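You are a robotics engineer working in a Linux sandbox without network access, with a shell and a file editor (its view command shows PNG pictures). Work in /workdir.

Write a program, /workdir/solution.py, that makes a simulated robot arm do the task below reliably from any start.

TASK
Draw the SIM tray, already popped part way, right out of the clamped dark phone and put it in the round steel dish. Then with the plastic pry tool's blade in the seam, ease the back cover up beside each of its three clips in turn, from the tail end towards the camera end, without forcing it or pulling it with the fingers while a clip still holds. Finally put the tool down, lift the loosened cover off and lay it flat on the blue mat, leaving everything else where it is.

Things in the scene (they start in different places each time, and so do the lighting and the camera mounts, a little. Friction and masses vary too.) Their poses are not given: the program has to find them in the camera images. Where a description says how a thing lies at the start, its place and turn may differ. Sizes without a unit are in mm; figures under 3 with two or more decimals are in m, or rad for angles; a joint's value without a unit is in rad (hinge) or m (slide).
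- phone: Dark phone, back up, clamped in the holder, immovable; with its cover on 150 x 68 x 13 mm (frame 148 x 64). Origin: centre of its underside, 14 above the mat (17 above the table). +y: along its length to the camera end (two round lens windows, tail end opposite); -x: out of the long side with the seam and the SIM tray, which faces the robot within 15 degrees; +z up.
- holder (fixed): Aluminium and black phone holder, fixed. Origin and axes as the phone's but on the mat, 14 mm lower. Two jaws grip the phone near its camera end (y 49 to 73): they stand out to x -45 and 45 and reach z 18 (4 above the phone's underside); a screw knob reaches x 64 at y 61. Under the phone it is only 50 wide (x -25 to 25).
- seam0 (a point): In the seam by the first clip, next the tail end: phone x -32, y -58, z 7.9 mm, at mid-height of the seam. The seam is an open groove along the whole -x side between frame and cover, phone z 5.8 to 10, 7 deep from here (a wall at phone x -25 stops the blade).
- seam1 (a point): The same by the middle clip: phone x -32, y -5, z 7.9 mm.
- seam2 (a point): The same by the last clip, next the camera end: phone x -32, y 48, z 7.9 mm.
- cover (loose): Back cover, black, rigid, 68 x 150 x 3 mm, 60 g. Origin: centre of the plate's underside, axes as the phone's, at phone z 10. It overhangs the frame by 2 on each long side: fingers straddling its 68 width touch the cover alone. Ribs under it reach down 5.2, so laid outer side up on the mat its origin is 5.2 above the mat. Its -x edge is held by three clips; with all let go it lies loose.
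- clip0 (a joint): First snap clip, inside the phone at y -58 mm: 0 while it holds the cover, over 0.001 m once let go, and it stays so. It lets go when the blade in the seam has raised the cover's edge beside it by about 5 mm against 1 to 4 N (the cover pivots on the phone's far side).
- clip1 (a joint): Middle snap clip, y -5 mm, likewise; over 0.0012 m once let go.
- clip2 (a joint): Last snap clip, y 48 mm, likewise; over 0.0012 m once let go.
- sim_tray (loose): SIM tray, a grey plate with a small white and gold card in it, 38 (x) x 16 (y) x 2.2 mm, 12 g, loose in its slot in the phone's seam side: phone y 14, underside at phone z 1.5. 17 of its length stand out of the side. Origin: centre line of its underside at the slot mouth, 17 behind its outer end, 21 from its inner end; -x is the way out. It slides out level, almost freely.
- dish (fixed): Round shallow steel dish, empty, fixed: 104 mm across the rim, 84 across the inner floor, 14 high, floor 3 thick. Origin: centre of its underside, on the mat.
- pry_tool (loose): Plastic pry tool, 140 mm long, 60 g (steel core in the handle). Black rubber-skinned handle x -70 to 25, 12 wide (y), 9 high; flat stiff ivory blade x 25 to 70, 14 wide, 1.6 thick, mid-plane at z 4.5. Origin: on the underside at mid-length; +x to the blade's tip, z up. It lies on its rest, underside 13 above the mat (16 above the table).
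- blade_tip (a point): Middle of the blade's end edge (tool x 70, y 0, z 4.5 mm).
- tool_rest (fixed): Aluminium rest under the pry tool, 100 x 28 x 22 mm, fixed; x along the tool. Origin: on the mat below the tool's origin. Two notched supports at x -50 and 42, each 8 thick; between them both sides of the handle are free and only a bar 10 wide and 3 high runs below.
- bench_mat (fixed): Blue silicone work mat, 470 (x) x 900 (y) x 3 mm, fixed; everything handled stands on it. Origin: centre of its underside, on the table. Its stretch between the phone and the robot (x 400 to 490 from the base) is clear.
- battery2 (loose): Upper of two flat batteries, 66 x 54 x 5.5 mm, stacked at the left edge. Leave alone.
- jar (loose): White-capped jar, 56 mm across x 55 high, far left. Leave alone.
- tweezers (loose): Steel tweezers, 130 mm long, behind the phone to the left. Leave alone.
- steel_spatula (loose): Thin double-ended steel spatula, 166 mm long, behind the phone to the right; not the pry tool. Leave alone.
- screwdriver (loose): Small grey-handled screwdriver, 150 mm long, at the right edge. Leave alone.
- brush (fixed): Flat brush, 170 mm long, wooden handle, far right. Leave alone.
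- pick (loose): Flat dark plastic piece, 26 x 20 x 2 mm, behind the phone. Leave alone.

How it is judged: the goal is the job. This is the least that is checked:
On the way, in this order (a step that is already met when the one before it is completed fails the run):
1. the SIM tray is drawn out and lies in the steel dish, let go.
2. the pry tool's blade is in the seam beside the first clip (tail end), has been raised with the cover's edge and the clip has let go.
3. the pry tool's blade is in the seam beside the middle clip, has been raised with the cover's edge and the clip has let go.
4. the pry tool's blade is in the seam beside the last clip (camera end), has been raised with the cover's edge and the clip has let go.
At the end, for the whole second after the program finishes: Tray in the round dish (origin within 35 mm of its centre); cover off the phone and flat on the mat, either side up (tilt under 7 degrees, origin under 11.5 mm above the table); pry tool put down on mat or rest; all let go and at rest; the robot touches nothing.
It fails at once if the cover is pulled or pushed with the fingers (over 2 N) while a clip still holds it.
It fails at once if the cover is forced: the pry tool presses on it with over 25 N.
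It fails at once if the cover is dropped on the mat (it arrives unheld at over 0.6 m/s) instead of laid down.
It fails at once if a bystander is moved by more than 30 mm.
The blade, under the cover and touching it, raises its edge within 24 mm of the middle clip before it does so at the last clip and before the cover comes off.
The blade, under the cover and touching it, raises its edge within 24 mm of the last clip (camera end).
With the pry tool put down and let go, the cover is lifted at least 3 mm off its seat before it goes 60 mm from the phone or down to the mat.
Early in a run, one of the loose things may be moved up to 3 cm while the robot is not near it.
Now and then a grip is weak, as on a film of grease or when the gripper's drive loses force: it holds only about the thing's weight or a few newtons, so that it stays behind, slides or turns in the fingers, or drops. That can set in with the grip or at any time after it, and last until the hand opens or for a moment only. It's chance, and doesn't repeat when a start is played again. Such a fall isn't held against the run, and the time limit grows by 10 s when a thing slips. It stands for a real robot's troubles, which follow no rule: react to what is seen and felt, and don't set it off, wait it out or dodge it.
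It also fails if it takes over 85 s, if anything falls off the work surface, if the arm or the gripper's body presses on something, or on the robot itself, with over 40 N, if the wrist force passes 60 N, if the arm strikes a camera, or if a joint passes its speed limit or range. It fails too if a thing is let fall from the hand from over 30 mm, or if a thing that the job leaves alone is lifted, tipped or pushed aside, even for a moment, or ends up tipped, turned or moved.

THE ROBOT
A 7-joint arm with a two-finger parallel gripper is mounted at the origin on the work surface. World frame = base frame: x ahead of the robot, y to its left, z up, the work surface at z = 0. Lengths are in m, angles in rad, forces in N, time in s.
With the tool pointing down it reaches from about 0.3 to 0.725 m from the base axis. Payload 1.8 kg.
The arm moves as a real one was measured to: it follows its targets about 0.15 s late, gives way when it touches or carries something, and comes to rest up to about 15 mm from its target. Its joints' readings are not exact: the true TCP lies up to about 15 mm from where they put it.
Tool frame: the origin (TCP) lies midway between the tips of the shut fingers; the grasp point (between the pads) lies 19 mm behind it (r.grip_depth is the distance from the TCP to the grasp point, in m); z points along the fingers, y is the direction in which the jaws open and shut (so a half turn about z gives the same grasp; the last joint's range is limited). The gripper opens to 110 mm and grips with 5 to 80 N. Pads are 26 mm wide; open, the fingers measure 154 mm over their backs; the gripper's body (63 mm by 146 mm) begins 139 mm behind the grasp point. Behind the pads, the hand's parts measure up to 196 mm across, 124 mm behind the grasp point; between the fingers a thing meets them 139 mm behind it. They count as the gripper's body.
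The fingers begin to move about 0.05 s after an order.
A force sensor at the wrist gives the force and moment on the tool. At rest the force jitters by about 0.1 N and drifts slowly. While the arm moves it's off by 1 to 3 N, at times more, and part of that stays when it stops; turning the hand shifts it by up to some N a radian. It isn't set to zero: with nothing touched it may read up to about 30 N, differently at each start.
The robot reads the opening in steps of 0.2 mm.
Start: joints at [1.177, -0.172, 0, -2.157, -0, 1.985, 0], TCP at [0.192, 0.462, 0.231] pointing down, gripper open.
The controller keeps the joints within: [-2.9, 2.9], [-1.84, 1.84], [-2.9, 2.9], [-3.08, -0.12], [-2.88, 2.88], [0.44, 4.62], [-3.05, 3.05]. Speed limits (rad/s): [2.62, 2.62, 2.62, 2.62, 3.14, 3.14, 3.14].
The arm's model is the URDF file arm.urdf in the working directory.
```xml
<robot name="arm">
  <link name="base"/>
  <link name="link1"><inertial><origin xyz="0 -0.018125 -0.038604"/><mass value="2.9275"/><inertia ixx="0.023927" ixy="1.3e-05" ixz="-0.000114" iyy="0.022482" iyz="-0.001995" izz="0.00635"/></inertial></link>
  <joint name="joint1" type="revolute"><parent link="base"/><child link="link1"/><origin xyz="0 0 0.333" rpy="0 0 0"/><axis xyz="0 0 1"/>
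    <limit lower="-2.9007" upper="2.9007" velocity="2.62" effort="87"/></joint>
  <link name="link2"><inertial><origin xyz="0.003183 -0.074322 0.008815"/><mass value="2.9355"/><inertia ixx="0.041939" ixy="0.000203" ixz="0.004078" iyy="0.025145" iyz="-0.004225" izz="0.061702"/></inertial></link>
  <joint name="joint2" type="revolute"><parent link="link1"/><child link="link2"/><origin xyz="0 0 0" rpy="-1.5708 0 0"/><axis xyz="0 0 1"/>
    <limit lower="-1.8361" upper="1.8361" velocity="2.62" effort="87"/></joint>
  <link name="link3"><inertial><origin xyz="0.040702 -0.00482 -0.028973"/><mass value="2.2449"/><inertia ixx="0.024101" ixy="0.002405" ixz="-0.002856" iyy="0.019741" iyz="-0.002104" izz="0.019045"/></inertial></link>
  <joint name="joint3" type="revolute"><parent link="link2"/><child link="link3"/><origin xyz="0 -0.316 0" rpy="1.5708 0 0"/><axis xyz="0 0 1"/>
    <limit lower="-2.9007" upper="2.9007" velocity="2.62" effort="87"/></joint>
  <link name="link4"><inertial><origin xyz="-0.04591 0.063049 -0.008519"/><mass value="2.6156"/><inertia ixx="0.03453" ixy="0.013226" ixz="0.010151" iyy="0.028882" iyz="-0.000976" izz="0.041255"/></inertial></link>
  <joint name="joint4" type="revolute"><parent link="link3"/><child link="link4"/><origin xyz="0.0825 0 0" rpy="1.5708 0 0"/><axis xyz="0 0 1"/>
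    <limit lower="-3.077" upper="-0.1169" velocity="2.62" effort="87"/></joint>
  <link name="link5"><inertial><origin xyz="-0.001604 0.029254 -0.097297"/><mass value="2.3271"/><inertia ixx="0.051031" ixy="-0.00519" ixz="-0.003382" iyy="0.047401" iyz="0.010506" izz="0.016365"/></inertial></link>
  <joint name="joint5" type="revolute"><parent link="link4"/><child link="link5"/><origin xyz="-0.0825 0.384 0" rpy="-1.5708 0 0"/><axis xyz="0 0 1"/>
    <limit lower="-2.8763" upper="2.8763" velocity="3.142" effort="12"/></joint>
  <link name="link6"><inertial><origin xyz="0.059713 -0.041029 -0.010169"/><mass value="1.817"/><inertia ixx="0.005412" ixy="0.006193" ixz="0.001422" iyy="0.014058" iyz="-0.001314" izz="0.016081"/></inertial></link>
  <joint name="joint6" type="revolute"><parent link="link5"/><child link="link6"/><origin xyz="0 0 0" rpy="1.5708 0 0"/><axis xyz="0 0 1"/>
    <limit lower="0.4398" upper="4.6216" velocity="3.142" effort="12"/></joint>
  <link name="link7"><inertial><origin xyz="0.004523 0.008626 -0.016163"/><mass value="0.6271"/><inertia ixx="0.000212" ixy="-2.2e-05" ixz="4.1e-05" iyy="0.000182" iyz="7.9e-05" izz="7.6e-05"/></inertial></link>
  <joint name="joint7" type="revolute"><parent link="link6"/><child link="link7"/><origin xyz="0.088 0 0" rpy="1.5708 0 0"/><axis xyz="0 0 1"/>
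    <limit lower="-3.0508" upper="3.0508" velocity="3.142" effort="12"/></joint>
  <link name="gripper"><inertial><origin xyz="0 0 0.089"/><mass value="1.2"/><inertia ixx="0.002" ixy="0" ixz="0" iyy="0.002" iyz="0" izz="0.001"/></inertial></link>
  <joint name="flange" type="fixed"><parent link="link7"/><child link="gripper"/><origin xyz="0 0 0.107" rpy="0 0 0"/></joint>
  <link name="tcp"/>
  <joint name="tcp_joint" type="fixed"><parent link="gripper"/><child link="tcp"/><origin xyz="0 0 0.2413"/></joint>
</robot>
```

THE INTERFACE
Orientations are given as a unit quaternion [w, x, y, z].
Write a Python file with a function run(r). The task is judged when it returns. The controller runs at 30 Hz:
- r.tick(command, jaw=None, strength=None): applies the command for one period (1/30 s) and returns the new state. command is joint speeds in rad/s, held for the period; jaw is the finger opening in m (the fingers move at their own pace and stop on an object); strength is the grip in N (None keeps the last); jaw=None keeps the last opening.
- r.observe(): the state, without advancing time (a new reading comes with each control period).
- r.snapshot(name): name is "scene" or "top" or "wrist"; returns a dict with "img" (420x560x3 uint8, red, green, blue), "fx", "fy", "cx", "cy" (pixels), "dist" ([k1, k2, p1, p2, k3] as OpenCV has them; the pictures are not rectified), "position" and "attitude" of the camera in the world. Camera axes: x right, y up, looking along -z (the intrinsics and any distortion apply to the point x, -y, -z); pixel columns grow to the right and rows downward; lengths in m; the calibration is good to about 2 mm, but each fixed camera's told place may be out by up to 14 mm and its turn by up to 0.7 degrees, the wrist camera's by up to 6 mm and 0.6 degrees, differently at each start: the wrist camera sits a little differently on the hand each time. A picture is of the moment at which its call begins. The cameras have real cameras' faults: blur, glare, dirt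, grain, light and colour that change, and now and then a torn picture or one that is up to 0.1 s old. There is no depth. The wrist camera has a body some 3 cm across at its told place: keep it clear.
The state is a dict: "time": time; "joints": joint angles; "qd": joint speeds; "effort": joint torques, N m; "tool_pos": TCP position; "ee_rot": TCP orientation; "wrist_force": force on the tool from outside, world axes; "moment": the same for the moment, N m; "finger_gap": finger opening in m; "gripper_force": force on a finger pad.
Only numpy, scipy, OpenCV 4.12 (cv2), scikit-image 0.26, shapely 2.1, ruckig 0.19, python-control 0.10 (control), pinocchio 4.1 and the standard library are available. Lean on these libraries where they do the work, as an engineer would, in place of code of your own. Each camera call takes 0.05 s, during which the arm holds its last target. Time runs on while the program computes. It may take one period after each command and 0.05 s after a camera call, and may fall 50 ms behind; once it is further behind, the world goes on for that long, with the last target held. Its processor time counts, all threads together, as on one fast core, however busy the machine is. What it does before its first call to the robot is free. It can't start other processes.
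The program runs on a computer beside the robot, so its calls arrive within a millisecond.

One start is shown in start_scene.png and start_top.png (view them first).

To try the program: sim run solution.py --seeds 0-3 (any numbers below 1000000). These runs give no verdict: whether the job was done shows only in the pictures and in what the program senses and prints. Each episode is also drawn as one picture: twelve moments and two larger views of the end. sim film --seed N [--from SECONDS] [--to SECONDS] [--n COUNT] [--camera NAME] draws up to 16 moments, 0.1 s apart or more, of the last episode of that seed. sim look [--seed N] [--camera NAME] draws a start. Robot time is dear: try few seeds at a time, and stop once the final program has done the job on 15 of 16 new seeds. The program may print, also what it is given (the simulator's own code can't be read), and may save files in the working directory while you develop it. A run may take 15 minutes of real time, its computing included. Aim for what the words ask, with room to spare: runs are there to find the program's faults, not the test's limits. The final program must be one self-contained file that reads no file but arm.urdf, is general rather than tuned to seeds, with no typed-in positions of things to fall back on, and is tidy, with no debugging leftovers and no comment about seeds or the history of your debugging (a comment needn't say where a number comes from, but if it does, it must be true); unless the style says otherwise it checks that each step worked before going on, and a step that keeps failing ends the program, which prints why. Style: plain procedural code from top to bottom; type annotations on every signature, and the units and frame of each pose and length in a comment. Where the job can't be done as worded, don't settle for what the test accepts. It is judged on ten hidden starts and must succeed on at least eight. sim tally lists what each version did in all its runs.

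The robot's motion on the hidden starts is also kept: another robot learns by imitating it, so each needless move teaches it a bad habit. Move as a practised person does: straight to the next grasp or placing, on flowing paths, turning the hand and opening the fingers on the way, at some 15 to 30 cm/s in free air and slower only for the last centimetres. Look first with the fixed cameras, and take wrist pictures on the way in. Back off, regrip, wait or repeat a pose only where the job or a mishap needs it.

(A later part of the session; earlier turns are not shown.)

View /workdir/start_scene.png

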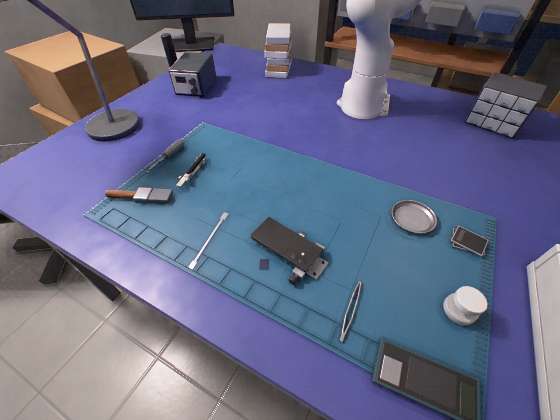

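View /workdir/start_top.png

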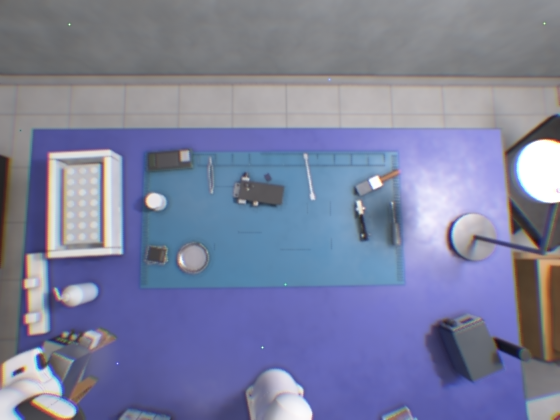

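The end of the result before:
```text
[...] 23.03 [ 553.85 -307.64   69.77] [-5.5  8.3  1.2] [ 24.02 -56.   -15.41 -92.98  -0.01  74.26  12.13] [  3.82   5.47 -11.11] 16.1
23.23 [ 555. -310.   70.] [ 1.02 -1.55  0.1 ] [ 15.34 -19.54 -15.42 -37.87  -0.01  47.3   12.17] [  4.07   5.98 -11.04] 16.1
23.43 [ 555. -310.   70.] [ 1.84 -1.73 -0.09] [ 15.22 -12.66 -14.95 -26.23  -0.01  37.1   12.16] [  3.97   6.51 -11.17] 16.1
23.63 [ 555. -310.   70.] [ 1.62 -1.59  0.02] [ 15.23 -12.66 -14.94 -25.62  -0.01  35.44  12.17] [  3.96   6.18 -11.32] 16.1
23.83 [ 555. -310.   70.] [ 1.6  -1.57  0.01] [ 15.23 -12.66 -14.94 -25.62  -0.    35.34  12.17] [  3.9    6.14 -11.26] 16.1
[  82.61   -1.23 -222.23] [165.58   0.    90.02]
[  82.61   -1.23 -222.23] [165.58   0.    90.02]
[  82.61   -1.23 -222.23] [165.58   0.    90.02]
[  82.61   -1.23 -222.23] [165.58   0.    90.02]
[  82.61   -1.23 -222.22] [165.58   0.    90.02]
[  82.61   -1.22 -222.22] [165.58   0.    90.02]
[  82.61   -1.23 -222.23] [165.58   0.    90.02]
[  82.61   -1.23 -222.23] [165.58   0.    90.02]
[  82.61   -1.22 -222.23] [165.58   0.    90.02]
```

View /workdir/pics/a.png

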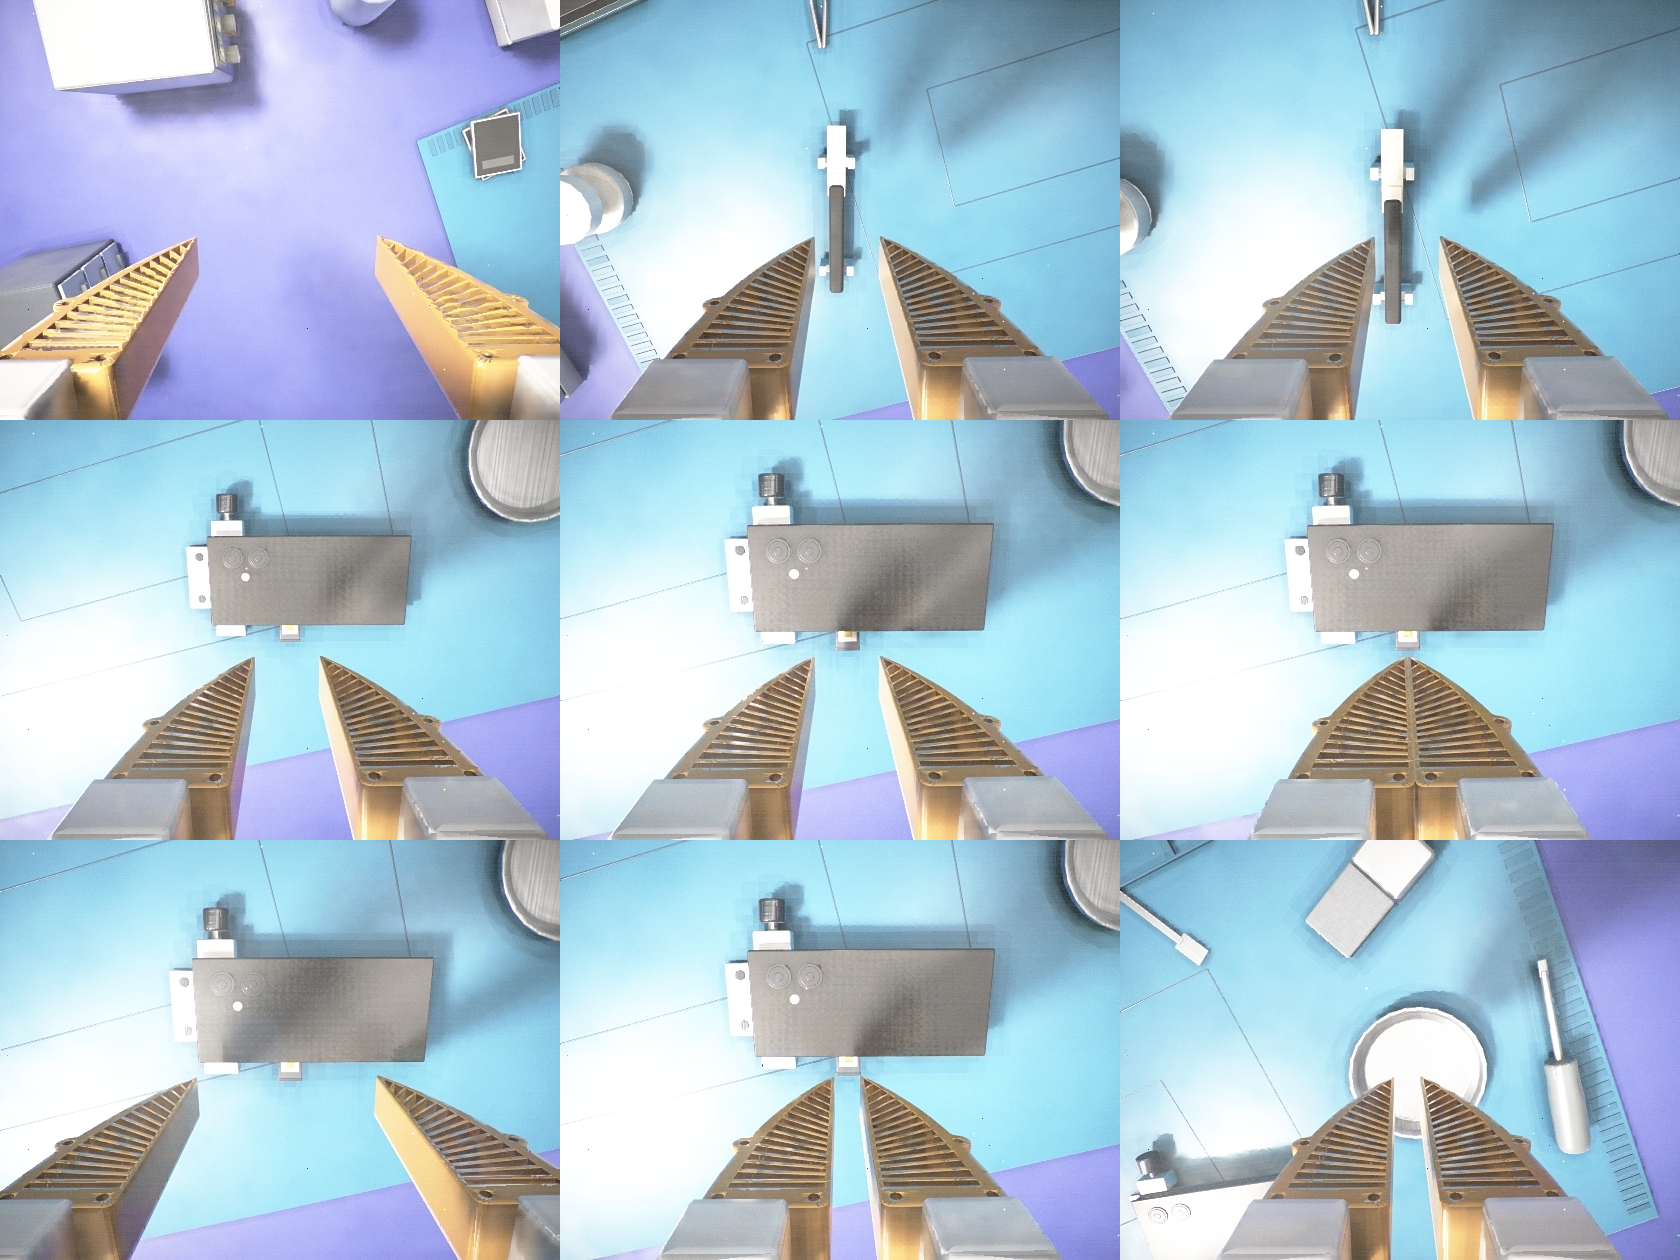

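```bash
cd /workdir; cat > dev/a2.py <<'E'
import pickle,numpy as np,pinocchio as pin
np.set_printoptions(precision=2,suppress=True,linewidth=200)
M=pin.buildModelFromUrdf('arm.urdf');D=M.createData();F=M.getFrameId('tcp')
log,pics=pickle.load(open('data/p1_0.pkl','rb'))
for x,q,s in log[:110:3]+log[280:640:8]:
    g=pin.computeGeneralizedGravity(M,D,s['joints'])
    print('%.2f'%s['time'],(q-s['joints'])*1e3,s['qd']*1e3,s['effort']-g,s['moment'])
E
python dev/a2.py
```

```text
0.08 [-0.03 -1.68  0.02 -2.19 -0.02  2.18  0.01] [-0.35 -1.19 -2.33 -0.99  0.69 -1.24  0.1 ] [ 0.   -0.34 -0.02  0.5   0.03  0.1   0.03] [ 0.16 -0.22 -0.07]
0.18 [-2.31 -2.18  0.01 -3.63 -0.02  3.11  1.61] [-1.2  -0.64 -0.65  0.37  1.59  0.07 -1.83] [-0.06 -0.42 -0.04  0.39  0.03  0.14  0.04] [ 0.16 -0.22 -0.08]
0.28 [-11.48  -4.16   0.19  -9.24  -0.02   6.8    8.03] [ 0.74 -0.65 -6.31 -3.19 -2.29 -2.31  0.27] [-0.98 -0.29 -0.8   0.09 -0.    0.13  0.15] [ 0.18 -0.19 -0.07]
0.38 [-28.58  -7.83   1.63 -19.33  -0.01  14.59  21.48] [-59.14  -0.5  -16.99 -27.67   0.63  -0.77  -1.48] [-2.24 -0.24 -1.86 -0.2  -0.14  0.23  0.38] [ 0.25 -0.12 -0.08]
0.48 [-48.81 -12.41   4.13 -31.77  -0.02  27.13  40.41] [-175.97   -1.27  -33.57  -69.65   -1.13   -0.12   61.63] [-2.77 -0.44 -2.36 -0.35 -0.2   0.5   0.42] [ 0.28 -0.1  -0.07]
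0.58 [-69.9  -15.95   7.99 -43.87  -0.02  44.05  60.49] [-302.6    -0.2   -44.4  -109.88   -3.05   27.67  132.17] [-2.89 -0.69 -2.43 -0.41 -0.31  0.84  0.45] [ 0.26 -0.07 -0.07]
0.68 [-90.6  -15.59  12.71 -51.1   -0.02  57.54  80.79] [-434.71   -0.62  -48.97 -169.86    2.56  135.94  208.18] [-2.83 -0.66 -2.36 -0.45 -0.36  0.8   0.45] [ 0.3  -0.11 -0.08]
0.78 [-109.38   -8.07   17.62  -49.59   -0.02   65.82  100.12] [-562.03    0.37  -48.82 -218.9    -4.7   208.75  280.88] [-2.71 -0.3  -2.24 -0.33 -0.42  0.79  0.46] [ 0.31 -0.14 -0.08]
0.88 [-124.23    9.4    22.32  -37.25   -0.02   70.2   117.83] [-674.27    4.96  -41.68 -238.54    0.25  264.4   352.  ] [-2.45  0.81 -1.98 -0.16 -0.44  0.8   0.48] [ 0.27 -0.18 -0.07]
0.98 [-133.28   34.96   26.41  -15.67   -0.01   70.77  133.53] [-761.07   78.25  -33.37 -182.78   -1.25  306.1   416.98] [-2.01  1.86 -1.61 -0.12 -0.43  0.85  0.49] [ 0.22 -0.19 -0.07]
1.08 [-135.48   61.08   29.29   10.08   -0.01   66.62  146.64] [-806.57  212.07  -20.32  -75.74   -2.29  333.47  484.74] [-1.6   2.19 -1.22 -0.01 -0.38  0.85  0.47] [ 0.17 -0.19 -0.06]
1.18 [-130.88   82.61   30.65   36.78   -0.01   56.74  156.11] [-809.2   331.17   -4.03    2.6     1.89  383.29  540.01] [-1.17  1.9  -0.89  0.72 -0.3   0.77  0.47] [ 0.17 -0.24 -0.05]
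1.28 [-120.83   99.11   31.1    65.87   -0.01   39.54  160.92] [-768.62  427.11   -3.15  116.82   -2.75  340.13  579.2 ] [-0.68  1.05 -0.33  2.06 -0.25  0.91  0.46] [ 0.09 -0.18 -0.04]
1.38 [-107.23  106.95   31.24   86.2    -0.01   23.79  159.8 ] [-686.41  508.76    4.28  280.55    3.75  259.31  608.07] [-0.21  0.58  0.29  2.17 -0.15  0.92  0.44] [ 0.08 -0.19 -0.04]
1.48 [-91.9  105.35  31.24  94.36  -0.01  11.47 151.92] [-586.05  540.18   -0.53  385.49    1.02  172.32  605.49] [ 0.17  0.27  0.93  1.78 -0.08  0.86  0.42] [ 0.05 -0.2  -0.04]
1.58 [-76.26  95.31  31.24  92.     0.     2.93 137.51] [-472.08  528.44    3.97  425.18    2.75   97.34  568.37] [ 0.53 -0.15  1.56  1.58  0.01  0.84  0.38] [ 0.06 -0.23 -0.03]
1.68 [-61.28  78.81  31.23  81.35   0.    -1.94 117.67] [-360.87  470.87    3.46  409.09   -2.71   41.68  505.03] [ 0.82 -0.64  2.17  1.58  0.09  0.84  0.39] [ 0.06 -0.22 -0.02]
1.78 [-47.76  58.76  31.12  64.75   0.    -3.31  94.29] [-254.62  379.33    3.76  355.88    0.43   -0.87  415.98] [ 0.96 -1.07  2.59  1.61  0.14  0.83  0.37] [ 0.05 -0.24 -0.01]
1.88 [-35.71  38.54  29.87  45.7    0.    -3.25  69.92] [-166.91  267.48   23.6   266.19    0.65    2.95  316.14] [ 0.97 -1.17  2.64  1.54  0.19  0.67  0.33] [ 0.06 -0.23 -0.  ]
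1.98 [-25.87  21.67  27.17  28.55  -0.    -3.28  47.65] [-89.23 155.16  30.02 159.68   0.39  -2.3  212.54] [ 0.72 -1.07  2.35  1.5   0.19  0.51  0.34] [ 0.1  -0.23 -0.01]
2.08 [-20.3   11.61  24.32  17.49  -0.    -3.29  31.18] [-28.63  57.17  28.38  68.91  -0.04   1.1  126.25] [ 0.19 -0.66  1.89  1.5   0.22  0.38  0.36] [ 0.11 -0.19 -0.  ]
2.18 [-19.23   9.24  22.16  13.92  -0.    -3.28  21.77] [-1.71 -3.2  16.06 10.74  0.48  0.22 67.61] [-0.57 -0.1   1.23  1.5   0.19  0.29  0.35] [ 0.15 -0.14 -0.01]
2.28 [-19.23   9.24  20.49  13.09   0.    -3.28  16.94] [ 1.43  1.24  9.02  2.95 -1.97 -1.5  33.16] [-0.89 -0.01  0.88  1.43  0.19  0.3   0.37] [ 0.19 -0.11 -0.  ]
2.38 [-19.22   9.24  20.11  13.01   0.    -3.28  15.14] [-2.09 -1.62 -0.42  1.67  0.7   0.07  8.61] [-0.8  -0.02  0.97  1.47  0.18  0.27  0.34] [ 0.15 -0.09  0.  ]
2.48 [-18.92   9.24  20.12  13.02  -0.    -3.28  14.75] [-3.55  0.4  -1.92 -1.4   1.73 -2.14  3.45] [-0.7  -0.03  1.04  1.47  0.2   0.27  0.37] [ 0.15 -0.1  -0.01]
2.58 [-18.69   9.24  20.11  13.02   0.    -3.28  14.68] [-0.48  2.79  0.32 -0.87  1.9  -1.21  0.1 ] [-0.69 -0.01  1.1   1.5   0.17  0.28  0.39] [ 0.14 -0.12  0.  ]
2.68 [-18.65   9.24  20.11  13.01   0.    -3.27  14.59] [ 0.87  0.95 -0.51  3.13  0.4   1.63  3.7 ] [-0.68 -0.04  1.08  1.49  0.21  0.28  0.37] [ 0.15 -0.1  -0.  ]
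2.78 [-18.66   9.24  20.1   13.01   0.01  -3.27  14.54] [ 0.93  0.08  1.56 -2.45  0.46 -2.1   1.64] [-0.68 -0.02  1.09  1.47  0.21  0.29  0.39] [ 0.15 -0.11 -0.01]
2.93 [-18.66   9.26  20.1   13.     0.01  -3.24  14.53] [-0.05  1.7   0.02 -1.29 -0.67  1.36  1.12] [-0.7  -0.04  1.08  1.46  0.2   0.27  0.37] [ 0.14 -0.11 -0.  ]
3.03 [-18.66  10.54  20.11  12.15  -0.    -1.12  14.52] [ 0.76  0.88  2.05  1.38 -1.87 -1.31 -0.42] [-0.7   0.03  1.09  1.43  0.19  0.28  0.36] [ 0.14 -0.11 -0.  ]
3.13 [-18.66  15.13  20.11   9.2   -0.     6.47  14.51] [-3.26  1.43 -2.88 -2.3   1.08  0.22 -2.32] [-0.7   0.76  1.08  0.87  0.2   0.27  0.37] [ 0.15 -0.11 -0.01]
3.23 [-18.66  22.32  20.11   4.01  -0.01  20.25  14.46] [-0.66 29.8   2.52 -0.15  1.26  2.46 -1.11] [-0.7   1.84  1.09 -0.02  0.19  0.42  0.37] [ 0.16 -0.13 -0.  ]
3.33 [-18.66  28.31  20.11  -2.53   0.01  38.72  14.42] [-0.33 91.48 -0.06 -2.87  1.78  8.55  1.5 ] [-0.74  2.26  1.02 -0.63  0.19  0.86  0.36] [ 0.16 -0.12  0.  ]
3.43 [-18.64  30.29  20.11  -7.83   0.    52.34  14.38] [ -1.35 143.27  -0.72 -30.42  -0.93 131.54  -3.75] [-0.73  2.09  1.04 -0.78  0.2   0.86  0.38] [ 0.17 -0.13  0.  ]
3.53 [-18.59  27.78  20.11  -9.19  -0.    54.3   14.39] [ -1.54 175.02   1.71 -51.94   0.13 199.99  -1.15] [-0.72  1.15  1.07 -0.24  0.21  0.86  0.37] [ 0.17 -0.14 -0.01]
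3.63 [-18.56  21.46  20.11  -8.16   0.    48.83  14.39] [ -1.78 170.77  -1.59 -47.91   1.78 203.34  -2.62] [-0.7   0.03  1.09  0.38  0.21  0.91  0.39] [ 0.17 -0.15 -0.  ]
3.73 [-18.56  13.1   20.11  -6.71   0.    39.71  14.38] [  2.25 134.56  -4.07 -28.74   1.73 159.09   1.98] [-0.71 -0.73  1.07  0.75  0.22  0.96  0.38] [ 0.18 -0.16 -0.  ]
9.62 [-20.51  -0.24  18.41  -4.9   -0.02  19.29 -16.91] [-2.63 -0.7  -2.36 -1.41 -0.58 -0.91 -0.15] [-0.96 -0.46  0.78  0.63 -0.18  0.83 -0.36] [ 0.11 -0.12 -0.  ]
9.88 [-20.52  -0.25  18.42  -4.91  -0.01  19.29 -16.92] [ 1.32  0.6   0.71 -3.31 -1.64  3.43 -0.36] [-0.95 -0.46  0.78  0.64 -0.16  0.83 -0.36] [ 0.11 -0.12 -0.  ]
10.15 [-20.51  -0.23  18.42  -4.91  -0.01  19.28 -16.91] [ 2.37  2.88  0.43 -1.68 -1.4   0.13  1.83] [-0.96 -0.45  0.78  0.65 -0.18  0.83 -0.36] [ 0.11 -0.13  0.  ]
10.47 [-20.51  -0.24  18.42  -4.91   0.    19.27 -16.92] [ 1.86 -0.2   1.54 -3.33  0.8  -0.24 -2.41] [-0.98 -0.46  0.8   0.66 -0.17  0.82 -0.38] [ 0.11 -0.11 -0.02]
10.73 [-20.53  -1.01  18.41  -4.72  -0.02  18.3  -16.91] [ 0.37 -0.56 -2.44 -1.54  5.48  0.24 -3.07] [-0.95 -0.55  0.8   0.7  -0.19  0.83 -0.37] [ 0.11 -0.11 -0.  ]
11.00 [-20.51  -3.79  18.42  -3.97  -0.02  14.79 -16.91] [ 1.61 -3.16 -1.14  1.05  0.52 -0.09  1.36] [-0.95 -0.96  0.8   1.   -0.18  0.82 -0.37] [ 0.13 -0.11 -0.01]
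11.27 [-20.51  -8.41  18.42  -2.95  -0.01   8.91 -16.91] [-2.12  0.37 -1.21  5.66 -2.17 -0.57 -1.3 ] [-0.97 -1.71  0.81  1.44 -0.18  0.78 -0.36] [ 0.12 -0.1  -0.01]
11.53 [-20.52 -13.72  18.42  -4.44  -0.02   2.09 -16.91] [-1.69 -0.18 -2.05 10.2   5.47 -1.23  1.17] [-0.95 -2.16  0.8   1.33 -0.18  0.54 -0.36] [ 0.13 -0.12 -0.01]
11.80 [-20.52 -18.06  18.42  -5.96  -0.02  -3.8  -16.91] [ 4.24 -6.53 -2.11  9.03 -0.87 -0.36  3.27] [-0.92 -2.58  0.82  1.38 -0.18  0.31 -0.36] [ 0.12 -0.12 -0.01]
12.07 [-20.52 -17.63  18.41  -5.63  -0.01  -7.32 -16.91] [ 1.96 -9.99 -2.82  3.1   1.15 -1.85 -0.53] [-0.92 -2.42  0.82  1.26 -0.18  0.15 -0.36] [ 0.11 -0.09 -0.  ]
12.33 [-20.52 -16.49  18.42  -5.39  -0.02  -8.29 -16.91] [-1.42 -1.41  0.1  -1.23 -3.09  0.41  0.15] [-0.93 -2.41  0.82  1.22 -0.17  0.07 -0.37] [ 0.13 -0.09 -0.  ]
12.60 [-20.51 -16.41  18.42  -5.4   -0.02  -8.3  -16.91] [-0.23  3.73  1.51 -3.37  0.93 -3.2   1.98] [-0.93 -2.45  0.82  1.21 -0.18  0.08 -0.37] [ 0.13 -0.09  0.  ]
12.87 [-20.52 -16.42  18.42  -5.39  -0.02  -8.3  -16.91] [ 0.9  -0.95  0.53 -0.55  1.52  0.12 -0.32] [-0.92 -2.44  0.82  1.25 -0.18  0.09 -0.38] [ 0.12 -0.08 -0.  ]
13.13 [-20.52 -16.42  18.42  -5.4   -0.01  -8.3  -16.91] [-0.35 -1.79  0.46  0.49 -0.08  1.33 -0.33] [-0.95 -2.46  0.81  1.24 -0.18  0.09 -0.38] [ 0.12 -0.09 -0.01]
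13.40 [-20.51 -16.25  18.42  -5.45  -0.01  -8.06 -16.91] [ 1.4  -1.07 -1.24 -0.33  0.01  0.19  2.91] [-0.92 -2.43  0.82  1.23 -0.19  0.07 -0.36] [ 0.13 -0.08 -0.01]
13.67 [-20.52 -14.59  18.42  -5.96  -0.01  -5.92 -16.92] [ 0.31  0.71  2.12  1.   -1.25 -0.13 -1.27] [-0.93 -2.21  0.82  1.05 -0.2   0.05 -0.37] [ 0.12 -0.08 -0.  ]
13.93 [-20.52 -10.88  18.42  -7.08  -0.01  -1.08 -16.91] [ 2.4  -0.01 -0.42  0.42  1.12 -0.52  0.04] [-0.95 -1.59  0.82  0.57 -0.19  0.09 -0.37] [ 0.13 -0.08 -0.  ]
14.20 [-20.51  -5.78  18.42  -8.53  -0.01   5.5  -16.92] [ 2.38  3.68 -3.61  0.02 -0.35 -0.53  1.18] [-0.92 -0.65  0.78 -0.11 -0.17  0.08 -0.37] [ 0.12 -0.09 -0.  ]
14.47 [-20.52  -0.63  18.42  -7.44  -0.02  12.08 -16.9 ] [ -0.67  -1.28  -0.5  -13.31  -2.05  -1.26  -0.73] [-0.95 -0.14  0.78 -0.03 -0.18  0.35 -0.35] [ 0.12 -0.1  -0.01]
14.73 [-20.52   3.17  18.43  -5.7   -0.    16.9  -16.92] [-0.8   1.51 -0.91 -5.55 -2.77  0.28 -2.9 ] [-0.96  0.27  0.79 -0.05 -0.18  0.51 -0.35] [ 0.12 -0.1  -0.01]
15.00 [-20.51   4.87  18.42  -4.58  -0.01  19.05 -16.91] [-0.08 -1.57  0.58 -0.72 -1.53 -0.58  0.94] [-0.99  0.49  0.79 -0.04 -0.19  0.61 -0.37] [ 0.11 -0.1  -0.01]
15.27 [-20.52   5.06  18.42  -4.19  -0.02  19.29 -16.91] [ 0.93  2.2  -0.07 -2.55  2.11 -0.79 -0.87] [-0.97  0.53  0.78 -0.04 -0.19  0.62 -0.35] [ 0.12 -0.11 -0.  ]
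15.53 [-20.52   5.06  18.42  -4.2   -0.02  19.28 -16.91] [-0.56  2.06  2.96 -2.83 -1.5   0.55  0.95] [-0.97  0.52  0.78 -0.05 -0.19  0.64 -0.37] [ 0.12 -0.1  -0.01]
15.80 [-20.52   5.06  18.42  -4.19  -0.01  19.28 -16.92] [ 0.09 -0.09 -1.42 -0.91 -2.8   0.25 -1.26] [-0.97  0.53  0.79 -0.05 -0.18  0.61 -0.36] [ 0.11 -0.11 -0.  ]
16.07 [-20.51   5.08  18.42  -4.18  -0.01  19.29 -16.91] [ 1.31  2.99 -1.3   0.4  -0.29 -0.05  2.36] [-0.98  0.52  0.79 -0.04 -0.2   0.63 -0.37] [ 0.11 -0.1  -0.  ]
16.33 [-20.34   5.97  18.42  -3.05  -0.02  19.05 -16.74] [ 1.81 -0.76 -0.71  2.81 -2.1   2.89 -1.93] [-0.96  0.51  0.8   0.02 -0.19  0.63 -0.35] [ 0.11 -0.12 -0.01]
16.60 [-19.74   9.17  18.42   1.04  -0.01  18.21 -16.14] [ 0.92  0.83 -0.75  0.92 -2.91 -0.98 -0.19] [-0.85  0.56  0.86  0.4  -0.18  0.71 -0.38] [ 0.11 -0.11 -0.01]
16.87 [-18.72  14.23  17.94   7.91  -0.02  16.75 -15.11] [ 0.46  1.43  2.36 -1.23 -1.42  1.03 -0.33] [-0.77  0.53  0.86  1.13 -0.17  0.84 -0.32] [ 0.1  -0.11 -0.01]
17.13 [-17.55  18.57  17.07  13.84  -0.01  13.79 -13.95] [-1.31 15.57  1.39 20.17 -0.16  1.16 -0.35] [-0.7   0.61  0.85  1.43 -0.15  0.86 -0.31] [ 0.12 -0.1  -0.01]
17.40 [-16.56  17.85  16.27  13.29  -0.02  12.29 -12.95] [ 0.39 25.43  2.82 24.5  -0.81  1.23 -0.54] [-0.61  0.52  0.87  1.32 -0.16  0.76 -0.28] [ 0.11 -0.11 -0.01]
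17.67 [-15.97  15.57  15.67  11.39  -0.    11.39 -12.36] [ 0.93 16.31  3.96 16.61  0.8   1.36 -0.42] [-0.55  0.52  0.85  1.32 -0.15  0.72 -0.28] [ 0.1  -0.09 -0.  ]
17.93 [-15.8   13.86  15.4    9.61  -0.01  11.13 -12.2 ] [-1.14  5.5   1.15  6.02 -1.07  1.4  -0.14] [-0.54  0.51  0.88  1.32 -0.17  0.72 -0.26] [ 0.12 -0.1  -0.01]
18.20 [-15.8   13.44  15.38   9.19  -0.01  11.14 -12.2 ] [ 0.09 -1.53  0.16  0.49 -2.85 -0.32  0.56] [-0.53  0.53  0.87  1.37 -0.13  0.68 -0.28] [ 0.13 -0.11 -0.01]
18.47 [-15.8   13.45  15.37   9.17  -0.01  11.14 -12.2 ] [ 1.66  1.15 -0.36  2.06  0.13 -0.74  1.76] [-0.54  0.53  0.86  1.37 -0.12  0.7  -0.27] [ 0.12 -0.1  -0.01]
18.73 [-15.8   13.44  15.37   9.19  -0.01  11.14 -12.2 ] [-0.13  0.91  2.15  1.16  1.68 -2.7  -0.56] [-0.52  0.51  0.86  1.34 -0.14  0.71 -0.26] [ 0.12 -0.11 -0.01]
19.05 [-15.84  13.22  15.37   8.89  -0.01  11.19 -12.24] [ 0.36 -0.77  3.09  1.87 -0.56  0.95 -2.52] [-0.53  0.55  0.85  1.33 -0.15  0.69 -0.28] [ 0.12 -0.1  -0.01]
19.32 [-16.2   11.25  15.37   6.38  -0.01  11.76 -12.6 ] [ 0.04 -0.63 -0.44 -0.84 -0.81  0.3  -0.05] [-0.59  0.52  0.82  1.16 -0.13  0.64 -0.28] [ 0.12 -0.11 -0.01]
19.58 [-17.02   6.83  15.37   0.71  -0.02  12.98 -13.42] [-0.75 -0.37  0.98 -1.95  0.12 -1.9   0.62] [-0.74  0.43  0.72  0.61 -0.17  0.56 -0.29] [ 0.13 -0.1  -0.01]
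19.85 [-18.13   0.78  15.37  -6.97  -0.02  14.63 -14.53] [-3.   -0.66 -1.91 -0.55  0.77 -1.47  0.42] [-0.95  0.32  0.52 -0.15 -0.16  0.43 -0.29] [ 0.13 -0.1  -0.01]
20.12 [-18.76  -5.27  15.37 -11.81  -0.02  16.26 -15.66] [ -3.74  -1.11   0.64 -11.81  -0.63   1.2   -1.97] [-1.02 -0.37  0.48 -0.05 -0.17  0.53 -0.31] [ 0.13 -0.1  -0.02]
20.38 [-18.51  -9.73  15.37 -14.38  -0.02  17.43 -16.5 ] [-4.4  -1.27  2.77 -9.07 -0.36  2.97  2.52] [-1.01 -0.9   0.5  -0.04 -0.17  0.6  -0.35] [ 0.1  -0.12 -0.01]
20.65 [-18.33 -11.73  15.37 -15.12  -0.02  17.94 -16.88] [-2.14  0.55  0.89 -3.57 -1.52  0.38  1.73] [-1.   -1.2   0.5  -0.02 -0.17  0.63 -0.34] [ 0.11 -0.14 -0.01]
20.92 [-18.23 -11.95  15.38 -14.9   -0.    18.   -16.91] [-0.14  1.57  0.01  2.93 -0.09  1.46 -2.9 ] [-1.   -1.23  0.5  -0.04 -0.16  0.64 -0.35] [ 0.11 -0.12 -0.01]
21.18 [-18.22 -11.95  15.37 -14.9   -0.01  18.   -16.91] [-0.13  0.8   0.92  2.08  1.74 -0.62  1.83] [-1.   -1.27  0.5  -0.05 -0.19  0.63 -0.35] [ 0.11 -0.13 -0.01]
21.45 [-18.23 -11.95  15.37 -14.91  -0.01  17.99 -16.91] [-1.99 -0.3   0.38  1.28  2.35 -1.94 -1.85] [-1.   -1.25  0.5  -0.04 -0.17  0.64 -0.34] [ 0.12 -0.12 -0.01]
```

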